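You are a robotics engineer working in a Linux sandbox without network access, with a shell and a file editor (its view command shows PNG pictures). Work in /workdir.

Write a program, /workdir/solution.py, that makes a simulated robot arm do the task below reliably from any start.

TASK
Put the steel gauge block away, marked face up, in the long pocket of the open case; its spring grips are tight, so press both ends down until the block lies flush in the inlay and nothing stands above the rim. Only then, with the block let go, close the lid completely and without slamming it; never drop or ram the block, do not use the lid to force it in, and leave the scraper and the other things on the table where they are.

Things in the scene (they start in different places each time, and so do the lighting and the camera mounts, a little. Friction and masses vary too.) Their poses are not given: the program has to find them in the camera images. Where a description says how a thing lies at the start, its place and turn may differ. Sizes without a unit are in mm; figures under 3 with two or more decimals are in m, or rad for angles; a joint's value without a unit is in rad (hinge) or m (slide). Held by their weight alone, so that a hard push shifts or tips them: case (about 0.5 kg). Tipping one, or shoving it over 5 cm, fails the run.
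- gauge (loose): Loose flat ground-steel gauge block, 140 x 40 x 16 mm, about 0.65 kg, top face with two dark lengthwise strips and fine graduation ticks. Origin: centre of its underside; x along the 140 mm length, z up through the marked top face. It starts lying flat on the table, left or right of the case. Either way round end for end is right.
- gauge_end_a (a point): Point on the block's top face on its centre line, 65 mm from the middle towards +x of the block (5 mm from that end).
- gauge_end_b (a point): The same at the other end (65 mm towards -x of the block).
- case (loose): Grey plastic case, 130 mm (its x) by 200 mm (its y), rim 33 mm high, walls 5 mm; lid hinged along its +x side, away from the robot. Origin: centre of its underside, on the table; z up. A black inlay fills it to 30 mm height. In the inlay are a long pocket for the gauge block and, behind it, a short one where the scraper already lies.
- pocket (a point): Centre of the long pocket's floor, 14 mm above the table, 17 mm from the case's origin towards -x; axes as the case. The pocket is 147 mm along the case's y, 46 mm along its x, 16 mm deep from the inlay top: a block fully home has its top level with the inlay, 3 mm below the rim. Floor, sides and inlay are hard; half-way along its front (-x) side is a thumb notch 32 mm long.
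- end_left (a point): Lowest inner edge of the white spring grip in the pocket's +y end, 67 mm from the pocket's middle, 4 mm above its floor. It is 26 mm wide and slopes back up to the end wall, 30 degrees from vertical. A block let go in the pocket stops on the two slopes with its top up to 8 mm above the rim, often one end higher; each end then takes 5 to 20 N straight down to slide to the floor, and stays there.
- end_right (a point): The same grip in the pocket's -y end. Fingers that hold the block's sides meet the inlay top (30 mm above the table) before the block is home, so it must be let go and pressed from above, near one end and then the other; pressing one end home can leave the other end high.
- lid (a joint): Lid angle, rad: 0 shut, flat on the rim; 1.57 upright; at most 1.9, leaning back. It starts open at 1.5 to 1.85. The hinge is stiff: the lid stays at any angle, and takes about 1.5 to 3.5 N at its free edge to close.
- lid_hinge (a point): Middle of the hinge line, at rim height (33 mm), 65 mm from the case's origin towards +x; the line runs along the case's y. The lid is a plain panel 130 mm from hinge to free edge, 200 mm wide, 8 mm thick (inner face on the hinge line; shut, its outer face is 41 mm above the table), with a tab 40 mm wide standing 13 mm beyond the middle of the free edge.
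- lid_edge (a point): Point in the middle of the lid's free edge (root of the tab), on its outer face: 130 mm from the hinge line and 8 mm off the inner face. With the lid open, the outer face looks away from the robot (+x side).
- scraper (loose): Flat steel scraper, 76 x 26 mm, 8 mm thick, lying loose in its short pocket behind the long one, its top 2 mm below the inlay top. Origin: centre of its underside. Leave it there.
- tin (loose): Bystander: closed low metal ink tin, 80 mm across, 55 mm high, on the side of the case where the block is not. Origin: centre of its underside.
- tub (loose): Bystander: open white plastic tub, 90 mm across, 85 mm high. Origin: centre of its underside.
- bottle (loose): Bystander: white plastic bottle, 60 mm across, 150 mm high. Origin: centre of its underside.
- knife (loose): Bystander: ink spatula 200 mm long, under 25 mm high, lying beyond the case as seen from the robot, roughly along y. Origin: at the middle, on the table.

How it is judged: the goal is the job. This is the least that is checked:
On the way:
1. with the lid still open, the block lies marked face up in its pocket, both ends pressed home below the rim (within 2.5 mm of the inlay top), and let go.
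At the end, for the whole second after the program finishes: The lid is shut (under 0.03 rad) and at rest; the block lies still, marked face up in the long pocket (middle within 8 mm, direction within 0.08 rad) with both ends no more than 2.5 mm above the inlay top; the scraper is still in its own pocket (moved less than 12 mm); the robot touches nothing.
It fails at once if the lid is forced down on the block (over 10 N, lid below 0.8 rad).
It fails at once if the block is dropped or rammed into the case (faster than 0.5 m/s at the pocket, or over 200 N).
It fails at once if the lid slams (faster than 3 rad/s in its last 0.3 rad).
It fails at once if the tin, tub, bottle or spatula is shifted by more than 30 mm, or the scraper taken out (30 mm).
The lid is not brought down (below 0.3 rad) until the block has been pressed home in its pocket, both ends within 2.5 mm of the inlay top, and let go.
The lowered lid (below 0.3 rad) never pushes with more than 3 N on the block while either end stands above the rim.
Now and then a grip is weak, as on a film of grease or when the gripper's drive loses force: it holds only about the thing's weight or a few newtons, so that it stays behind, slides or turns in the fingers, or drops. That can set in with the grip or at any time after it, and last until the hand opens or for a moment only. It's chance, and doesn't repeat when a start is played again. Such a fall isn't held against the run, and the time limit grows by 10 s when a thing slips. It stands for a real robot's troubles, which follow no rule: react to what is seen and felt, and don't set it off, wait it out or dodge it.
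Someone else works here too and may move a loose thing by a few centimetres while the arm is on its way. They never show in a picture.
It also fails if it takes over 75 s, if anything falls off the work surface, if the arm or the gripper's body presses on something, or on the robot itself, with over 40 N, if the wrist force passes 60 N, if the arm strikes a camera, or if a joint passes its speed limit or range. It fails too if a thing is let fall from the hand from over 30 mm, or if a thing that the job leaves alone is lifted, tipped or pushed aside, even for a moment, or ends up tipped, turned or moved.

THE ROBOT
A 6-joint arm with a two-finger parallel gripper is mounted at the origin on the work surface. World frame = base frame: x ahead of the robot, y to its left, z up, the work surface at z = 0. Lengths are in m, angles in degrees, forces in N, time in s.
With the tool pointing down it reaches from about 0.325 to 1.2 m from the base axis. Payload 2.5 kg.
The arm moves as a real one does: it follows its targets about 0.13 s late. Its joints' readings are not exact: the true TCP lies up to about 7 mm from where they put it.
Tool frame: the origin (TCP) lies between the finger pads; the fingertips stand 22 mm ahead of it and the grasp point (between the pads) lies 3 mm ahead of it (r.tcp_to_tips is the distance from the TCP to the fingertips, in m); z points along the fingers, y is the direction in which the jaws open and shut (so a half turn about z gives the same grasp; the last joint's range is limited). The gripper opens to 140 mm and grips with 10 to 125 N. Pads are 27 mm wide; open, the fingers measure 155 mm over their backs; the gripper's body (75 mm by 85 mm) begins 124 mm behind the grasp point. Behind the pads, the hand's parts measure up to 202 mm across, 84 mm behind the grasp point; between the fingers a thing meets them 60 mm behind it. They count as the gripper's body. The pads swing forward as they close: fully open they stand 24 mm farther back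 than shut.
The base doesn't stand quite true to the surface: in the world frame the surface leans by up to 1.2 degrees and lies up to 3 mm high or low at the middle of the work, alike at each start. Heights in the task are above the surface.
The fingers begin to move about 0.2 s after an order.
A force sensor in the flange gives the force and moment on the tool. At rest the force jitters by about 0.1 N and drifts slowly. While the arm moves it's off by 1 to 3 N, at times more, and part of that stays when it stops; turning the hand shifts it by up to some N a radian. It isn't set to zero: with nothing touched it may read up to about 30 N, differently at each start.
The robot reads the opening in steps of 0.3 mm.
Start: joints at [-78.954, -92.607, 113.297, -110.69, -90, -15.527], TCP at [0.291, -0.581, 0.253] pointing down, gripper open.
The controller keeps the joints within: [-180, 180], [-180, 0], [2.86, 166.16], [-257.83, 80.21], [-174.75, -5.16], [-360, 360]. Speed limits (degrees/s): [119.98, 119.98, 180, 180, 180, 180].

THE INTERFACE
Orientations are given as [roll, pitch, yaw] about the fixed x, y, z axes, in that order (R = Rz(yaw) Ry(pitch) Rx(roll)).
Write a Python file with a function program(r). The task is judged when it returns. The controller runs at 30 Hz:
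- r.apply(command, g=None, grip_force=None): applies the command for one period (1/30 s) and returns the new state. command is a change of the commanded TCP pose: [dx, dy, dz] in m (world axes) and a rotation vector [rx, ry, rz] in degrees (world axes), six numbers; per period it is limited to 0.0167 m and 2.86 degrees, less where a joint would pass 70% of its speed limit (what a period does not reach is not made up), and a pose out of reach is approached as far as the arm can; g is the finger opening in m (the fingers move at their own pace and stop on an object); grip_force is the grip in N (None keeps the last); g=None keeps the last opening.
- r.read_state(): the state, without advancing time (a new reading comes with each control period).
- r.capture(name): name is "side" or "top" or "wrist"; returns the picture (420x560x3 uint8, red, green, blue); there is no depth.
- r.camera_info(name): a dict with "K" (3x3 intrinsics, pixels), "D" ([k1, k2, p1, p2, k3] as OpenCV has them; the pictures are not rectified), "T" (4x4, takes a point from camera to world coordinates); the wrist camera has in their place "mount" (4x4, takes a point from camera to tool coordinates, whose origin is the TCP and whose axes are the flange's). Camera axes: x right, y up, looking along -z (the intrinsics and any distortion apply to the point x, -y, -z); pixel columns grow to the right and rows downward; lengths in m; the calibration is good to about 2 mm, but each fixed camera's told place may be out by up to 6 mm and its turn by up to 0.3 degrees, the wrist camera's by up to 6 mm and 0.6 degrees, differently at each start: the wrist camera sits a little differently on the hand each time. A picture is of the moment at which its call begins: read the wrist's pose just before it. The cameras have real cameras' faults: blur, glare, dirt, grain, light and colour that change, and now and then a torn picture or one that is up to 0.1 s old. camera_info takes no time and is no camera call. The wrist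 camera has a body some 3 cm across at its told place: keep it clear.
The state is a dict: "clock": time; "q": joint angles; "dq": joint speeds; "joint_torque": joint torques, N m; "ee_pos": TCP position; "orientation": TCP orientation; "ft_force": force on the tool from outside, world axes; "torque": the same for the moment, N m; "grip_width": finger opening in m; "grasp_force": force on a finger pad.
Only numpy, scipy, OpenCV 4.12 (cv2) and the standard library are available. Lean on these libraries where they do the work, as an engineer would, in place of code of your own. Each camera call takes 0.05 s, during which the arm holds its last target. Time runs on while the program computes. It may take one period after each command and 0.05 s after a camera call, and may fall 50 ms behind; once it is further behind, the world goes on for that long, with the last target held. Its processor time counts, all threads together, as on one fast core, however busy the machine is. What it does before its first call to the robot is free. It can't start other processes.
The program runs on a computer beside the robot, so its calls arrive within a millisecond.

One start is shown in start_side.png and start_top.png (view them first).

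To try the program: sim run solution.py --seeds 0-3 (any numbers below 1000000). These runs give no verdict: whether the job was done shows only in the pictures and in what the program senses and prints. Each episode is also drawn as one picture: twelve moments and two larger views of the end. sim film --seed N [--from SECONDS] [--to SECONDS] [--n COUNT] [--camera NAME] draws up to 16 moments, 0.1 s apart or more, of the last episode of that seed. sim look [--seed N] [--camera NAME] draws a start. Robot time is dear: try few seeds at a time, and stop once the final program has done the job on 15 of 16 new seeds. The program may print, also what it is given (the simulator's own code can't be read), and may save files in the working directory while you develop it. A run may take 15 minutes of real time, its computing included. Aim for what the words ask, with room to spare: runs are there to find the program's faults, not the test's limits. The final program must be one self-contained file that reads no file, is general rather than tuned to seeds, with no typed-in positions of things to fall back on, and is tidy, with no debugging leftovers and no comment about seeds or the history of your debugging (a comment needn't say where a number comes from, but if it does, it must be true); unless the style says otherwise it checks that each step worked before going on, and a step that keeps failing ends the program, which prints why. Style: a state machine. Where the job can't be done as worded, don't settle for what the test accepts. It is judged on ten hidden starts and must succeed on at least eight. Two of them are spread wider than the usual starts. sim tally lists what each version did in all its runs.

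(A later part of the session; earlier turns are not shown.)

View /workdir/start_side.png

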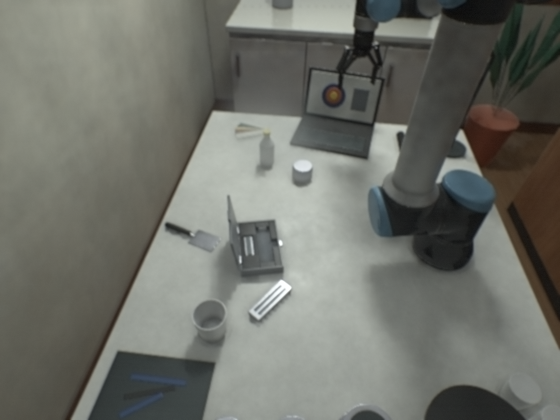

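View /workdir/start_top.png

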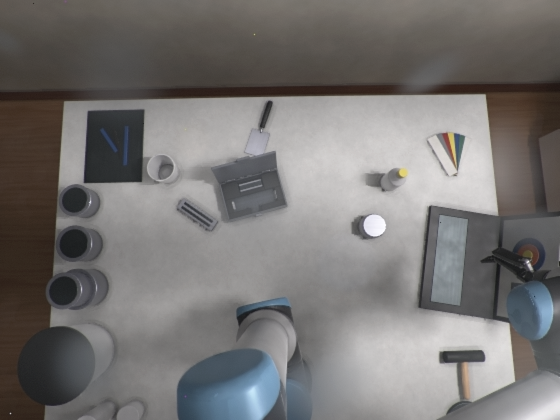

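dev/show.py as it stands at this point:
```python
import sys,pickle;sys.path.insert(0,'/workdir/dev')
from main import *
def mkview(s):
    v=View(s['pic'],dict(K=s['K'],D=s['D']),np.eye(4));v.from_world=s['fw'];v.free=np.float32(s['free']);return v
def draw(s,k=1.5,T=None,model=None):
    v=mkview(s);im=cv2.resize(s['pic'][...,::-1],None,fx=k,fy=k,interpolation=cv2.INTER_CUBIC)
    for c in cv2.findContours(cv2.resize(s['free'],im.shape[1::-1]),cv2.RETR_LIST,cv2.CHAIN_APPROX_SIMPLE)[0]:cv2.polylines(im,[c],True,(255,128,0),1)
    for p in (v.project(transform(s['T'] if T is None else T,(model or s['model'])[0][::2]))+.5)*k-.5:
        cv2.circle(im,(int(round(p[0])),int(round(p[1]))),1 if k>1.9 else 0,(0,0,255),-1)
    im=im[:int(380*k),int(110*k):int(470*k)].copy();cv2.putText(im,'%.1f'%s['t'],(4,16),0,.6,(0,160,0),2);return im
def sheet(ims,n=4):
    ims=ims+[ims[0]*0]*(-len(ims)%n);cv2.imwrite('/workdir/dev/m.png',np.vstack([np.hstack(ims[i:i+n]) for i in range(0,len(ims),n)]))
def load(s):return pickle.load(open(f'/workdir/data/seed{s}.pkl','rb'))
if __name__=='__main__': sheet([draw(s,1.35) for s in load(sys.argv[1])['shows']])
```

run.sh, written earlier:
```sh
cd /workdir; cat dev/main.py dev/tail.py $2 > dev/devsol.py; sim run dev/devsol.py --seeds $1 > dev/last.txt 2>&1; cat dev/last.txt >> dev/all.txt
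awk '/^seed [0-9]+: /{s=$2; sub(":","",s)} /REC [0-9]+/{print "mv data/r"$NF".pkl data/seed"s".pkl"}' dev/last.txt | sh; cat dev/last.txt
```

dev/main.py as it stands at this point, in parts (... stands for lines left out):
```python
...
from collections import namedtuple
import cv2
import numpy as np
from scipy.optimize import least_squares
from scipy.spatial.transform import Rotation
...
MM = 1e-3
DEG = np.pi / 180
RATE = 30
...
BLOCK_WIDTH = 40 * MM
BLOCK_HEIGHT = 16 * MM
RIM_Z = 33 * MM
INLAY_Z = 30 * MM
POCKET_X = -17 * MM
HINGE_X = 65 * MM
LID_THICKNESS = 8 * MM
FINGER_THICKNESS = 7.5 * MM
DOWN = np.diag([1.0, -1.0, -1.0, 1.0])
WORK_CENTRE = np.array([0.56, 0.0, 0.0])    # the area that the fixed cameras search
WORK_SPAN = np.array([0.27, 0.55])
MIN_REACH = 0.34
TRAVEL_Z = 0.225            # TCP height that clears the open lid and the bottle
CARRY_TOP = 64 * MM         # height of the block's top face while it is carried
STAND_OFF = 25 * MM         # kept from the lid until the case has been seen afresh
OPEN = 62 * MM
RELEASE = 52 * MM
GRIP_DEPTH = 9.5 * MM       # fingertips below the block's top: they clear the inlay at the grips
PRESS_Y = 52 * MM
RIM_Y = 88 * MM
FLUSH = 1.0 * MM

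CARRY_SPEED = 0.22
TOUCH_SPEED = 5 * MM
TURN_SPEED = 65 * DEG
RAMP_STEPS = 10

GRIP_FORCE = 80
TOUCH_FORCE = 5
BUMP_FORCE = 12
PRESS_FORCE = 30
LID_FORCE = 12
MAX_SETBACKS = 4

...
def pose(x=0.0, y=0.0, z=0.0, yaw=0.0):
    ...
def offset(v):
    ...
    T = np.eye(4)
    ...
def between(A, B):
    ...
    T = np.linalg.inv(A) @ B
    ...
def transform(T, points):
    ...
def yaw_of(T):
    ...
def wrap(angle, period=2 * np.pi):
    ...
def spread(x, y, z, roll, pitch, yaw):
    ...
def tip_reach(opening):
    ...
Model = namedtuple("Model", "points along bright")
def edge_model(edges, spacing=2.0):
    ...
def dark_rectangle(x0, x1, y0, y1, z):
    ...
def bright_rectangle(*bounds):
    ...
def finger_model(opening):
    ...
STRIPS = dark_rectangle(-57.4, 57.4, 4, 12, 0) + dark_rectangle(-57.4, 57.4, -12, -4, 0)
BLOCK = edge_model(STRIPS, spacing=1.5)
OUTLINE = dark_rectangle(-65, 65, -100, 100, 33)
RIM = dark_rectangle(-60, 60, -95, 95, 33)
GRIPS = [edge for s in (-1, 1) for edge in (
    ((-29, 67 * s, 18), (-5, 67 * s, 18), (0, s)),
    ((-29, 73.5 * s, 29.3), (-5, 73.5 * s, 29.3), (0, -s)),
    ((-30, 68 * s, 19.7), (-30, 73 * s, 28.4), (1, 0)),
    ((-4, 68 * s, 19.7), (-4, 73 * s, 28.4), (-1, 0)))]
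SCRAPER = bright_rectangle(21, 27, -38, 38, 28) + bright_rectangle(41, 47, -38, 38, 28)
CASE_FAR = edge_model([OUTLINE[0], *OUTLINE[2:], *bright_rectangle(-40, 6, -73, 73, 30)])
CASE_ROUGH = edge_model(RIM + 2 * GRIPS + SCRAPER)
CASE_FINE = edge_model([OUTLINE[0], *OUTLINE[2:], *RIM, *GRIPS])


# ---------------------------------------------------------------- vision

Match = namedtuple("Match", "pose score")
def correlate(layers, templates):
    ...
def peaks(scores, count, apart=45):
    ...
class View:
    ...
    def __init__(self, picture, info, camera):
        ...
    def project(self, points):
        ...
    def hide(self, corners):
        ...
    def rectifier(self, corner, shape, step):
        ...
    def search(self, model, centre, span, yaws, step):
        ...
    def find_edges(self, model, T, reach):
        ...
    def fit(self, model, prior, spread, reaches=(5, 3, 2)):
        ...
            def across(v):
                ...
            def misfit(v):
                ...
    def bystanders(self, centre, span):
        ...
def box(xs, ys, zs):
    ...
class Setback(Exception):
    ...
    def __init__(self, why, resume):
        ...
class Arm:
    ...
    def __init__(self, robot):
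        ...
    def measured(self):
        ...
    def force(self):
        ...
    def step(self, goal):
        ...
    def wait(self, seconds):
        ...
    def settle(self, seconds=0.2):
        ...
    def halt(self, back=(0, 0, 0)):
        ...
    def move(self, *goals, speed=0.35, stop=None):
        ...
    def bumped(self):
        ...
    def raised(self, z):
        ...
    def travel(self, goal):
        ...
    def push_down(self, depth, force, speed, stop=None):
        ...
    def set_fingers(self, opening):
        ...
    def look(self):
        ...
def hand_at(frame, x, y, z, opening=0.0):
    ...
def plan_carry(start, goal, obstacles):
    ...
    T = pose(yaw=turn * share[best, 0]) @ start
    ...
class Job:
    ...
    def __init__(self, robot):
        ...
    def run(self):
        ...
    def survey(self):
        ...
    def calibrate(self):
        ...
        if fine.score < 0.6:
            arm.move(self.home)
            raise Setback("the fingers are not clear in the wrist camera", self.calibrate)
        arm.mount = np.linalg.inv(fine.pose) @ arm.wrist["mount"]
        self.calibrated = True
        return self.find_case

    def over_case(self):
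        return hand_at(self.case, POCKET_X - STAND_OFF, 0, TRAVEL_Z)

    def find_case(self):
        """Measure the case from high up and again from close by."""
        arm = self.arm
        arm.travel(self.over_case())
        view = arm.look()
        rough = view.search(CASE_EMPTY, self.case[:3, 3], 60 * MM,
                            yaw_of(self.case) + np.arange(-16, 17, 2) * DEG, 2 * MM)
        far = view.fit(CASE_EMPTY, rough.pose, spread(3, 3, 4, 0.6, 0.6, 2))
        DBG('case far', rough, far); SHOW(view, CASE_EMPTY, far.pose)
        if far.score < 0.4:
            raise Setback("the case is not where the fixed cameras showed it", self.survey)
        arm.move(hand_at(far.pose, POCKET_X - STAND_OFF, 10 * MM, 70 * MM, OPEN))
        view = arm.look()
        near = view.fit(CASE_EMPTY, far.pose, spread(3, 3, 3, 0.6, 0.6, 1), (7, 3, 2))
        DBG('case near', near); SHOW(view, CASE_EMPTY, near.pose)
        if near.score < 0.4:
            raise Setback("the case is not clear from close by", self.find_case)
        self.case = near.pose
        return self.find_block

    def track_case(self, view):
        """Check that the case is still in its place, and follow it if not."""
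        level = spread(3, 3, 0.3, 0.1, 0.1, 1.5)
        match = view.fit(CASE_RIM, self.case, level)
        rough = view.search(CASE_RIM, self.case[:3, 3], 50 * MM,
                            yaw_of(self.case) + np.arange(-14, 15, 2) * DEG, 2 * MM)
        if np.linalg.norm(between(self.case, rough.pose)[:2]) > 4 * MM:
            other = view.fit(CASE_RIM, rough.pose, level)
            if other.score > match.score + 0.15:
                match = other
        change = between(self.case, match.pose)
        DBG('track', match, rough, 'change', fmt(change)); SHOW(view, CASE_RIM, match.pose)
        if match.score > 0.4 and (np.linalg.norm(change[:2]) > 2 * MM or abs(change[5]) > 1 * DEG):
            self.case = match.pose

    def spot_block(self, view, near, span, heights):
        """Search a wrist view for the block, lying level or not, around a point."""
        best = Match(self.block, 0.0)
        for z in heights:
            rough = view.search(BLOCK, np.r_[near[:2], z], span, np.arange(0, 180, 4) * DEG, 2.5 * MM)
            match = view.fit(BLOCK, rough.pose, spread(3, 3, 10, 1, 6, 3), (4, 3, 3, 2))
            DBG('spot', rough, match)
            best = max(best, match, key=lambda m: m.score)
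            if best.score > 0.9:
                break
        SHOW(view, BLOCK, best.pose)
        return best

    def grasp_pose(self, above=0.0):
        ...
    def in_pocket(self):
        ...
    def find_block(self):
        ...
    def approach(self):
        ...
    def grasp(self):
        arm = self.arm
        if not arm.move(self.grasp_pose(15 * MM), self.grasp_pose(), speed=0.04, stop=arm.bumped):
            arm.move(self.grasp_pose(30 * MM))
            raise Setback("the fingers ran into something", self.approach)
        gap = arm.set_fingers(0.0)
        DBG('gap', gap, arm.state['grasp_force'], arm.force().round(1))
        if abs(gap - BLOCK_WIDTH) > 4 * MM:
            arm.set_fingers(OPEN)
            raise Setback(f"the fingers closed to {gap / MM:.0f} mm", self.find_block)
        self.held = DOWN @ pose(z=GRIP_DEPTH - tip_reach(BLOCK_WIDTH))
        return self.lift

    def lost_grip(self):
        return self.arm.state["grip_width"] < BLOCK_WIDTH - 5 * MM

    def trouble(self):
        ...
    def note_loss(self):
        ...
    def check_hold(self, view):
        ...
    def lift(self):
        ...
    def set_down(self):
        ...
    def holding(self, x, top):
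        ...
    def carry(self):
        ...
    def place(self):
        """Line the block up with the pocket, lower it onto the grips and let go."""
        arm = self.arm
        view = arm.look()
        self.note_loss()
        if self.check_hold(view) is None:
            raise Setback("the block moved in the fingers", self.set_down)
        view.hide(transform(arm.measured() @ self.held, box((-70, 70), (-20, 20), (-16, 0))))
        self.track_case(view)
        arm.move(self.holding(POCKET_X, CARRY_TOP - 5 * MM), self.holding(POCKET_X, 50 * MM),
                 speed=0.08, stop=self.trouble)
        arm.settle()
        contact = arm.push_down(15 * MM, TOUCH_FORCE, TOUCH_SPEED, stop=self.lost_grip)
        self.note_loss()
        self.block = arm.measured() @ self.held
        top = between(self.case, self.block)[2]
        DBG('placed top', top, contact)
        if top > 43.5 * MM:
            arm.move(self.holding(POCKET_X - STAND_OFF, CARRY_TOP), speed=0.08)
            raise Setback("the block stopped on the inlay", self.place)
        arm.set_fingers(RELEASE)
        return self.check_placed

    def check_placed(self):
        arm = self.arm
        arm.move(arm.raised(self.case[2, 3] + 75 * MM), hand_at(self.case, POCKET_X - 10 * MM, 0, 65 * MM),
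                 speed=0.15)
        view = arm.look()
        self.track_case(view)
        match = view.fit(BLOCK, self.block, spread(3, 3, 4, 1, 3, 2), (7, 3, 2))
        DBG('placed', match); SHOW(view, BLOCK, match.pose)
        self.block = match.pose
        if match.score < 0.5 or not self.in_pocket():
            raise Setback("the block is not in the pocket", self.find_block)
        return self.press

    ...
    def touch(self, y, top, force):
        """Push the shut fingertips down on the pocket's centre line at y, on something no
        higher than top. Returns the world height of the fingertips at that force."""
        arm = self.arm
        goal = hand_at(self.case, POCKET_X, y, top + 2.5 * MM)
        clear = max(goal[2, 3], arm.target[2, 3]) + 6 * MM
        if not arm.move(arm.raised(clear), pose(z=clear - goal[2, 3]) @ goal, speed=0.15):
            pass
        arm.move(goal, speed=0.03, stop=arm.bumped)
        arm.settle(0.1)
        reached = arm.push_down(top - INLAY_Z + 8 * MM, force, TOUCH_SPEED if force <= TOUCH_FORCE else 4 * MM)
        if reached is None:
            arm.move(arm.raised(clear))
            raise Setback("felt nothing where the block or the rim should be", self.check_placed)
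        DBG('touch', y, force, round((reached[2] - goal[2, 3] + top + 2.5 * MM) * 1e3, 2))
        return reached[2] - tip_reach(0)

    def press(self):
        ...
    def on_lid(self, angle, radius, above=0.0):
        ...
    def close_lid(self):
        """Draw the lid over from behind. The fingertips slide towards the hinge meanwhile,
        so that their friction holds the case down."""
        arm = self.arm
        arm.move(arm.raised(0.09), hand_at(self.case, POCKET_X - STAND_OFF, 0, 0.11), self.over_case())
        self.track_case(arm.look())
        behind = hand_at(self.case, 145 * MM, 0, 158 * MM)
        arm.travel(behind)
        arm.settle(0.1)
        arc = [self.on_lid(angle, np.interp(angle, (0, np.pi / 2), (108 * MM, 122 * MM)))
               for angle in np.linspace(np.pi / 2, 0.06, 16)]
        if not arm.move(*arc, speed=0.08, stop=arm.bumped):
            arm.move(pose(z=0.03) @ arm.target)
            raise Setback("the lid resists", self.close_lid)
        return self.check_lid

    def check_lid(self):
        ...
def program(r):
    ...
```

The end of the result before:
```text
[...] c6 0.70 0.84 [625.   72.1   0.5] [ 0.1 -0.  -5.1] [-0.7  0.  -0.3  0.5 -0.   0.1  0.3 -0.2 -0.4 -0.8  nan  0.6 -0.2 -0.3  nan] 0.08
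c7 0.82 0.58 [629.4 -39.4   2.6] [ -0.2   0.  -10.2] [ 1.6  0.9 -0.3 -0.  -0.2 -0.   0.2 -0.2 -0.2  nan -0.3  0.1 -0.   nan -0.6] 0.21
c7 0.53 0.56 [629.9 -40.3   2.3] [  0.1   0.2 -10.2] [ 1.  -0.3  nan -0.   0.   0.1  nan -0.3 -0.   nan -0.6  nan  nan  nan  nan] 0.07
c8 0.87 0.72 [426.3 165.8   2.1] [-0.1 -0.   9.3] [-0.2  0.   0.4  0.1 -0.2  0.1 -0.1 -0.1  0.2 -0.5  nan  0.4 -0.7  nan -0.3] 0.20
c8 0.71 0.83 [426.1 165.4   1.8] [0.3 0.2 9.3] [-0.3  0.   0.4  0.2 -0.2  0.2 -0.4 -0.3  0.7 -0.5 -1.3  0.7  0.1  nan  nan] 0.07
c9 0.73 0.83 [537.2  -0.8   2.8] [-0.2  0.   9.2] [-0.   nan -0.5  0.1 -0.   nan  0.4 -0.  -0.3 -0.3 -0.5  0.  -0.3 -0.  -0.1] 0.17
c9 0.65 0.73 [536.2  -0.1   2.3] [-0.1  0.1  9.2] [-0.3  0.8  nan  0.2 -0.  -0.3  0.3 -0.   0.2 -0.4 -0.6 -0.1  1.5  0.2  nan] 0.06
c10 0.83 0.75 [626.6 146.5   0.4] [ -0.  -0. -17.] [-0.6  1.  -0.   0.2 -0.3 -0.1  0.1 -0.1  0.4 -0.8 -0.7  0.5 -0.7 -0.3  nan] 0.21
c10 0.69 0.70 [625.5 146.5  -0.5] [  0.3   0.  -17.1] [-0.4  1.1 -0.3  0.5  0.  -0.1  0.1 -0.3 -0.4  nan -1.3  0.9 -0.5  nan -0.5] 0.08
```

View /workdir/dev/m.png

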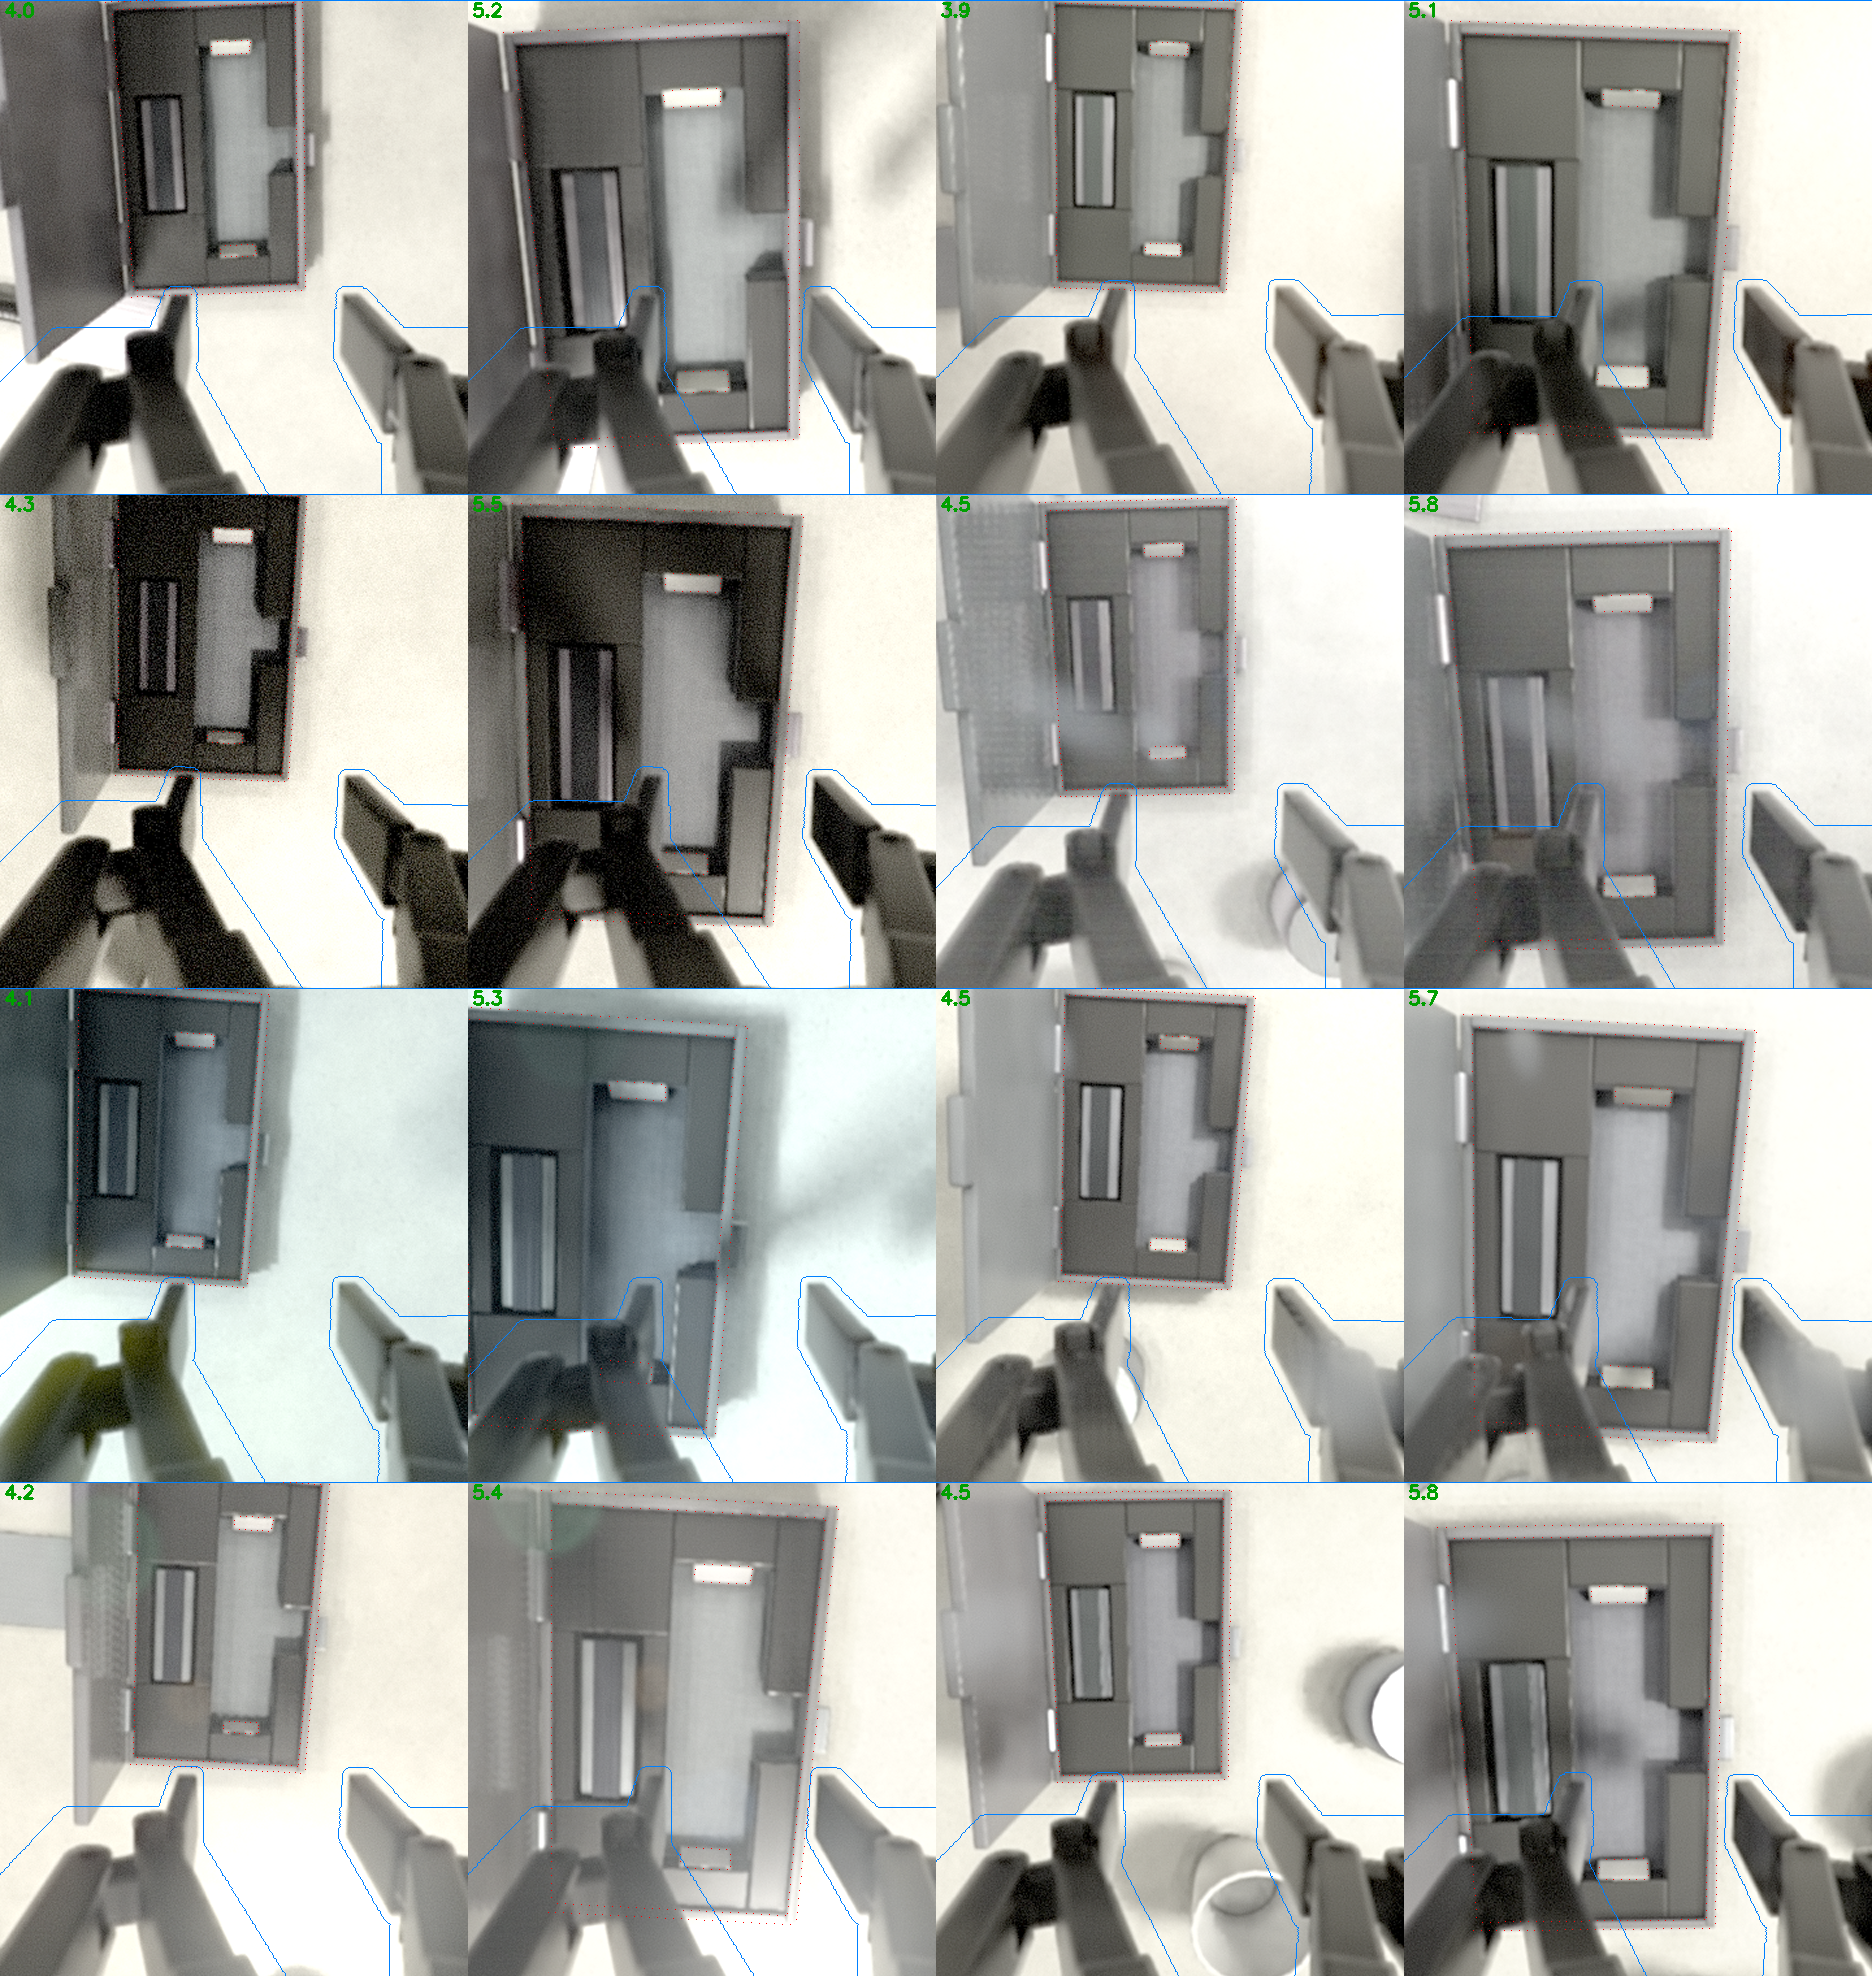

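```bash
cd /workdir; python3 - <<'E'
s=open('dev/main.py').read()
a=s.index('    def over_case(self)');b=s.index('    def spot_block')
s=s[:a]+'''    def over_case(self):
        """Hand pose from which the whole case shows beyond the fingertips."""
        return hand_at(self.case, POCKET_X - 10 * MM, 55 * MM, TRAVEL_Z - tip_reach(0))

    def spot_case(self, view, span, turn, uncertainty):
        """Search a wrist view for the case around its last known pose."""
        rough = view.search(CASE_ROUGH, self.case[:3, 3], span,
                            yaw_of(self.case) + np.arange(-turn, turn + 1, 2) * DEG, 2 * MM)
        fine = view.fit(CASE_FINE, rough.pose, uncertainty, (3, 3, 2))
        DBG('case', rough, fine, 'change', fmt(between(self.case, fine.pose))); SHOW(view, CASE_FINE, fine.pose)
        return fine

    def find_case(self):
        """Measure the case from high up and again from close by."""
        arm = self.arm
        arm.travel(self.over_case())
        far = self.spot_case(arm.look(), 60 * MM, 16, spread(3, 3, 5, 0.6, 0.6, 1.5))
        if far.score < 0.4:
            raise Setback("the case is not where the fixed cameras showed it", self.survey)
        self.case = far.pose
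        close = hand_at(self.case, POCKET_X - 15 * MM, 20 * MM, 75 * MM, OPEN)
        arm.move(pose(z=0.1) @ close, close)
        near = self.spot_case(arm.look(), 30 * MM, 4, spread(3, 3, 2, 0.6, 0.6, 1.5))
        if near.score < 0.4:
            raise Setback("the case is not clear from close by", self.find_case)
        self.case = near.pose
        return self.find_block

    def track_case(self, view, block):
        """Check that the case is still in its place, and follow it if not."""
        view.hide(transform(block, box((-70, 70), (-20, 20), (-16, 0))))
        match = self.spot_case(view, 45 * MM, 12, spread(3, 3, 0.3, 0.1, 0.1, 1.5))
        change = between(self.case, match.pose)
        if match.score > 0.4 and (np.linalg.norm(change[:2]) > 2 * MM or abs(change[5]) > 1 * DEG):
            self.case = match.pose

'''+s[b:]
s=s.replace('''        view.hide(transform(arm.measured() @ self.held, box((-70, 70), (-20, 20), (-16, 0))))
        self.track_case(view)
''','''        self.track_case(view, arm.measured() @ self.held)
''')
s=s.replace('''        self.track_case(view)
        match = view.fit(BLOCK, self.block, spread(3, 3, 4, 1, 3, 2), (7, 3, 2))
        DBG('placed', match); SHOW(view, BLOCK, match.pose)
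        self.block = match.pose
''','''        match = view.fit(BLOCK, self.block, spread(3, 3, 4, 1, 3, 2), (7, 3, 2))
        DBG('placed', match); SHOW(view, BLOCK, match.pose)
        self.block = match.pose
        self.track_case(view, self.block)
''')
s=s.replace("self.track_case(arm.look())","self.track_case(arm.look(), self.block)")
s=s.replace("GRIP_FORCE = 80","GRIP_FORCE = 60").replace("if abs(gap - BLOCK_WIDTH) > 4 * MM:","if not HELD_GAP < gap < BLOCK_WIDTH + 3 * MM:").replace('["grip_width"] < BLOCK_WIDTH - 5 * MM','["grip_width"] < HELD_GAP')
s=s.replace("RELEASE = 52 * MM\n","RELEASE = 52 * MM\nHELD_GAP = 31 * MM          # the fingers flex, so the held block reads a few mm thin\n")
s=s.replace("*bright_rectangle(-40, 6, -73, 73, 30)])","*bright_rectangle(-40, 6, -73, 73, 30), *GRIPS])")
s=s.replace('''        if not arm.move(arm.raised(clear), pose(z=clear - goal[2, 3]) @ goal, speed=0.15):
            pass
''','''        arm.move(arm.raised(clear), pose(z=clear - goal[2, 3]) @ goal, speed=0.15)
''')
open('dev/main.py','w').write(s)
E
bash dev/run.sh 2; python3 dev/show.py 2
```

View /workdir/dev/m.png

```text
seed 2: ran (59.58 s, 1.13 s of it while the program computed)
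  peaks (forces smoothed over 0.04 s; joint_speed as a share of its limit): {'wrist_N': 32.79, 'joint_speed': 0.35}; upsets: ['gauge was moved 19 mm at 8.5 s']
  printed:
    0.2 survey top [556.0 64.0 0.0 | 0.00 0.00 -12.00] s=0.68 [491.0 -312.0 16.0 | 0.00 0.00 174.00] s=0.80
    2.9 fingers [-4.2 1.4 0.0 | 0.00 0.00 0.00] s=0.76 [-4.4 1.6 2.2 | -0.16 -0.00 0.20] s=0.97
    4.4 case [552.0 60.0 0.0 | 0.00 0.00 -14.00] s=0.82 [551.6 59.4 1.0 | -0.25 -0.05 -14.69] s=0.74 change [-3.4 -5.4 1.0 | -0.25 -0.05 -2.69]
    5.7 case [551.6 59.4 1.0 | 0.00 0.00 -14.69] s=0.65 [551.7 59.1 1.2 | -0.35 -0.32 -14.71] s=0.79 change [0.2 -0.2 0.2 | -0.11 -0.27 -0.01]
    8.2 spot [486.0 -317.0 17.2 | 0.00 0.00 172.00] s=0.90 [485.7 -317.3 18.3 | -0.02 0.44 171.36] s=0.87
    8.2 spot [481.0 -317.0 50.2 | 0.00 0.00 172.00] s=0.83 [485.6 -317.5 22.2 | 0.05 -2.61 171.46] s=0.85
    9.4 approach [488.7 -316.9 17.9 | -0.14 -6.25 172.52] s=0.18
    9.6 spot [503.2 -327.3 18.3 | 0.00 0.00 172.00] s=0.88 [502.1 -326.4 19.6 | -0.06 -0.65 171.45] s=0.70
    9.6 ends [[119.5, -378.1, 14.6], [-19.6, -393.1, 16.9]]
    10.7 approach [502.0 -326.2 20.5 | -0.17 -1.45 171.52] s=0.84
    10.7 ends [[119.4, -377.8, 14.5], [-19.7, -393.0, 18.8]]
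    12.0 gap 0.036315 59.881972148948535 [-0.   0.6  8.2]
    13.3 hold [501.5 -325.9 63.9 | -0.04 -1.15 171.66] s=0.79 shift [0.2 0.1 -0.8 | -0.00 -1.10 0.13] 59.32885833732598
    13.3 carry [502.0 -326.2 76.3 | 180.00 0.00 171.52] s=0.00 [466.4 14.9 76.3 | -180.00 0.00 -104.84] s=0.00 [510.7 70.3 76.9 | -179.68 0.75 -104.84] s=0.00 [[0.696, 0.354, 0.045], [0.442, 0.27, 0.045], [0.688, -0.296, 0.03], [0.746, -0.532, 0.03]]
    16.2 hold [510.3 70.1 65.9 | 0.25 -2.84 -104.80] s=0.89 shift [0.3 0.1 1.4 | -0.01 -2.49 -0.08] 59.34828446060237
    16.3 case [551.7 59.1 1.2 | 0.00 0.00 -14.71] s=0.41 [551.7 59.0 1.2 | -0.02 -0.01 -14.65] s=0.67 change [0.0 -0.1 -0.0 | 0.33 0.31 0.06]
    19.2 placed top 0.041253833716874286 [0.53454826 0.06385943 0.05299889]
    20.7 placed [534.4 64.4 42.2 | 0.29 -0.88 -104.85] s=0.91
    20.8 case [551.7 59.1 1.2 | 0.00 0.00 -14.71] s=0.41 [551.7 59.0 1.3 | -0.01 -0.01 -14.73] s=0.79 change [-0.0 -0.1 0.1 | 0.34 0.31 -0.02]
    20.8 ends [[-17.7, 70.5, 40.4], [-18.0, -69.5, 41.7]]
    27.8 touch -0.052000000000000005 30 30.41
    33.8 touch 0.052000000000000005 30 29.81
    36.7 touch 0.088 5 33.01
    40.6 touch -0.088 5 32.83
    44.9 touch -0.052000000000000005 30 29.64
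    44.9 proud [np.float64(-0.2), np.float64(-0.18)]
    49.7 touch 0.052000000000000005 30 29.81
    49.7 proud [np.float64(-0.2), np.float64(-0.19)]
    51.2 case [551.7 59.1 1.2 | 0.00 0.00 -14.71] s=0.62 [552.7 59.3 1.2 | -0.01 0.01 -15.22] s=0.71 change [0.9 0.4 -0.0 | 0.34 0.33 -0.51]
    58.1 lid gap 0.07450159441275278
    Done after 58.3 s: block flush, lid shut.
    REC 22962514
seed 2 drawn, picture: /workdir/pics/film_13_2.png
1 run
```

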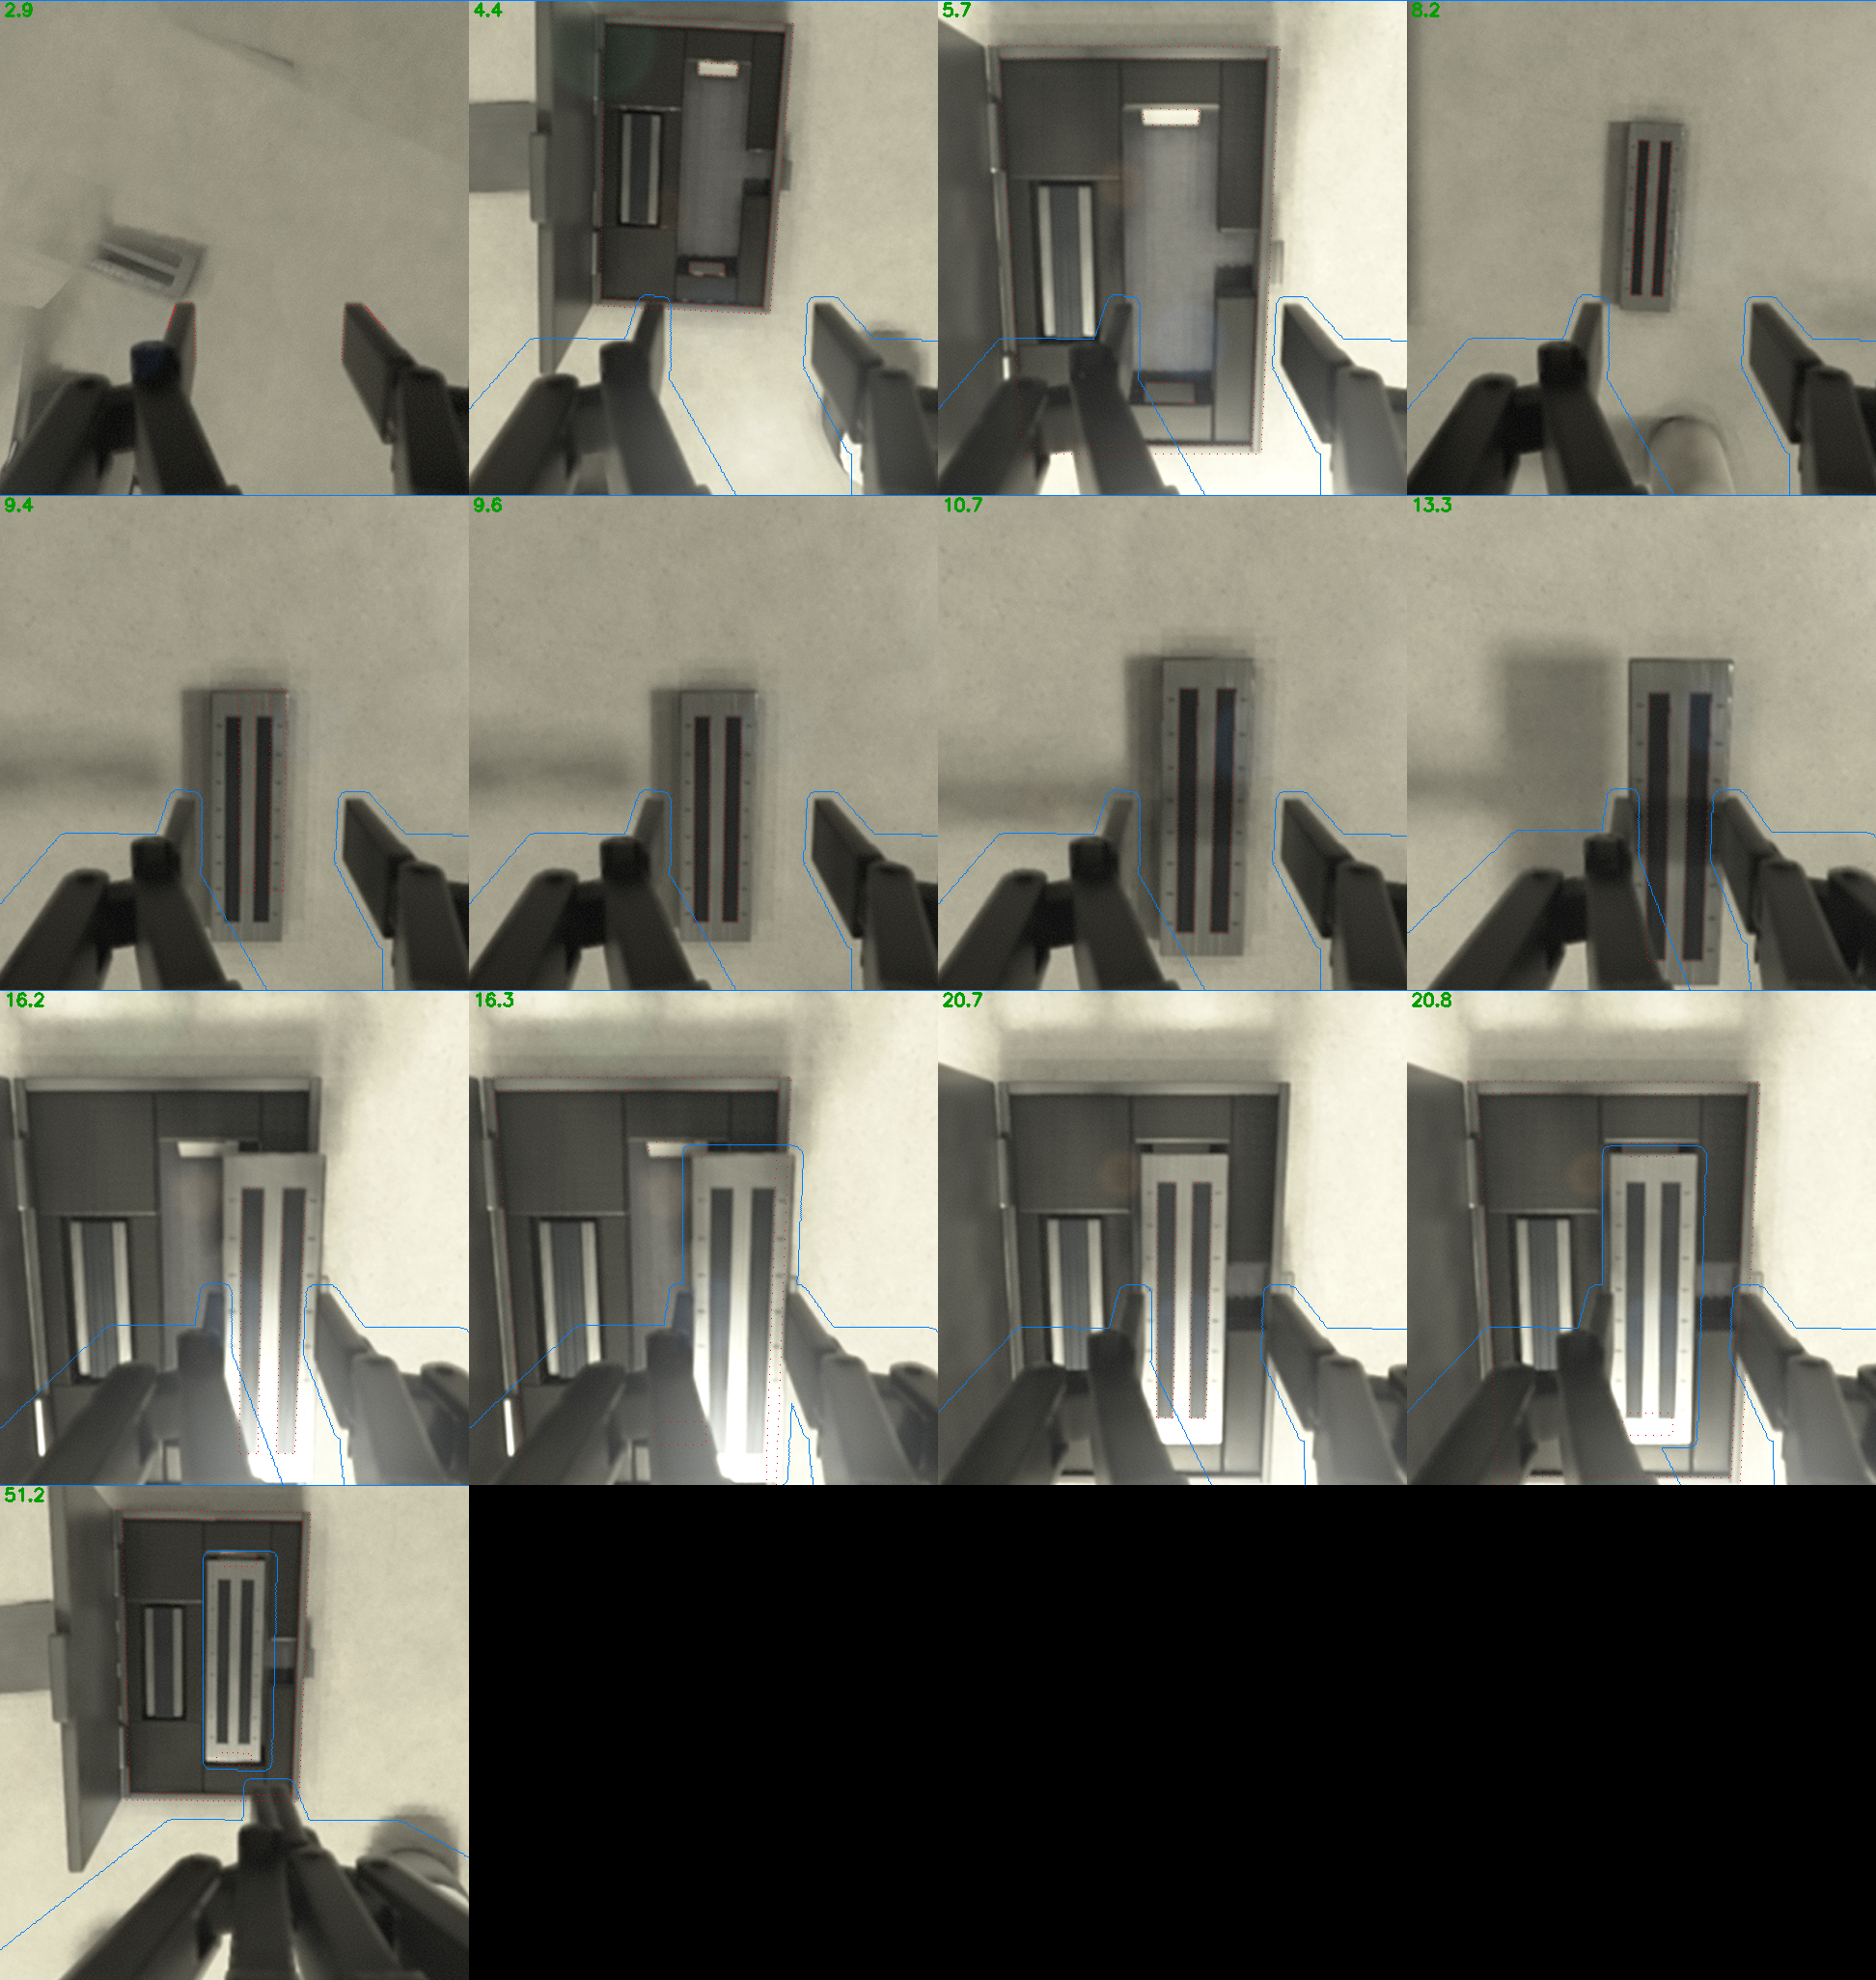

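View /workdir/pics/film_13_2.png

```bash
cd /workdir/dev; python3 -c "import matplotlib" ; cat > plot.py <<'E'
from show import *
R=load(sys.argv[1]);t0,t1=map(float,sys.argv[2:4])
tr=[x[2] for x in R['trace'] if t0<=x[2]['clock']<=t1]
t=np.array([s['clock'] for s in tr]);F=np.array([s['ft_force'] for s in tr]);F-=F[0];z=np.array([s['ee_pos'][2] for s in tr])*1e3-22
g=np.array([s['grip_width'] for s in tr])*1e3;gf=np.array([s['grasp_force'] for s in tr])
W=1800;im=np.full((1000,W,3),255,np.uint8);X=lambda t:(t-t0)/(t1-t0)*(W-50)+40
def pl(v,y0,k,c):cv2.polylines(im,[np.int32(np.c_[X(t),y0-v*k])],False,c,1,cv2.LINE_AA)
for v in range(-10,41,5):cv2.line(im,(40,400-v*9),(W,400-v*9),(225,)*3);cv2.putText(im,str(v),(2,404-v*9),0,.45,(0,0,0))
for v in range(0,71,5):cv2.line(im,(40,990-v*7),(W,990-v*7),(225,)*3);cv2.putText(im,str(v),(2,994-v*7),0,.45,(0,0,0))
for s in range(int(t0)+1,int(t1)+1):cv2.line(im,(int(X(s)),0),(int(X(s)),1000),(225,)*3);cv2.putText(im,str(s),(int(X(s)),12),0,.45,(0,0,0))
for i,c in enumerate([(0,0,255),(0,160,0),(255,0,0)]):pl(F[:,i],400,9,c)
pl(z.clip(0,70),990,7,(0,0,0));pl(g.clip(0,70),990,7,(0,140,255));pl(gf.clip(0,70),990,7,(200,0,200))
cv2.imwrite('/workdir/dev/m2.png',im)
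E
python3 plot.py 2 10 59
```

View /workdir/dev/m2.png

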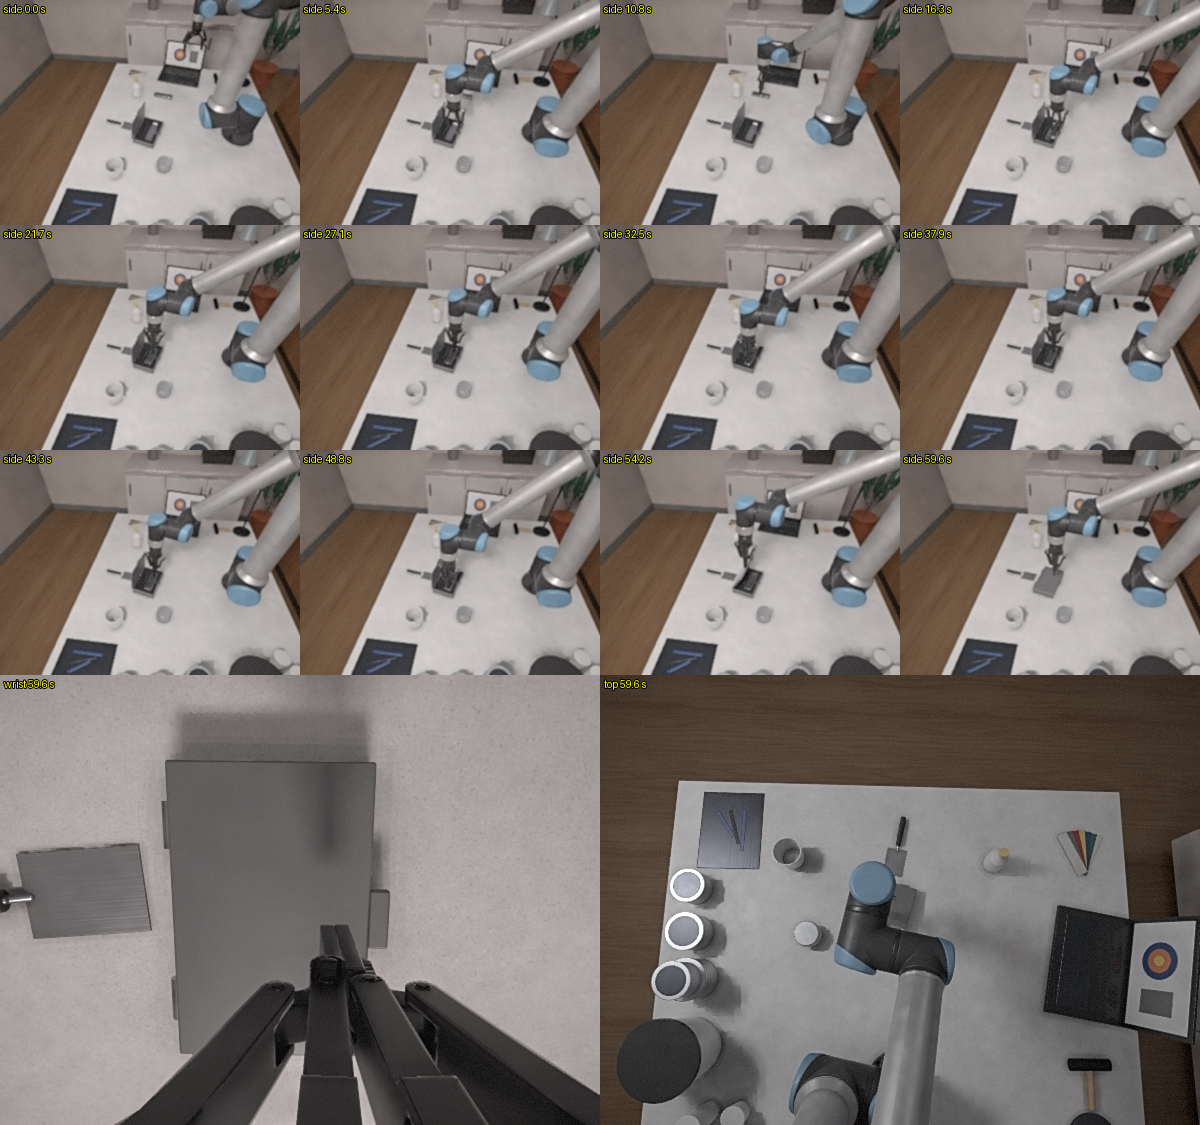

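```text
Traceback (most recent call last):
  File "<string>", line 1, in <module>
    import matplotlib
ModuleNotFoundError: No module named 'matplotlib'
```

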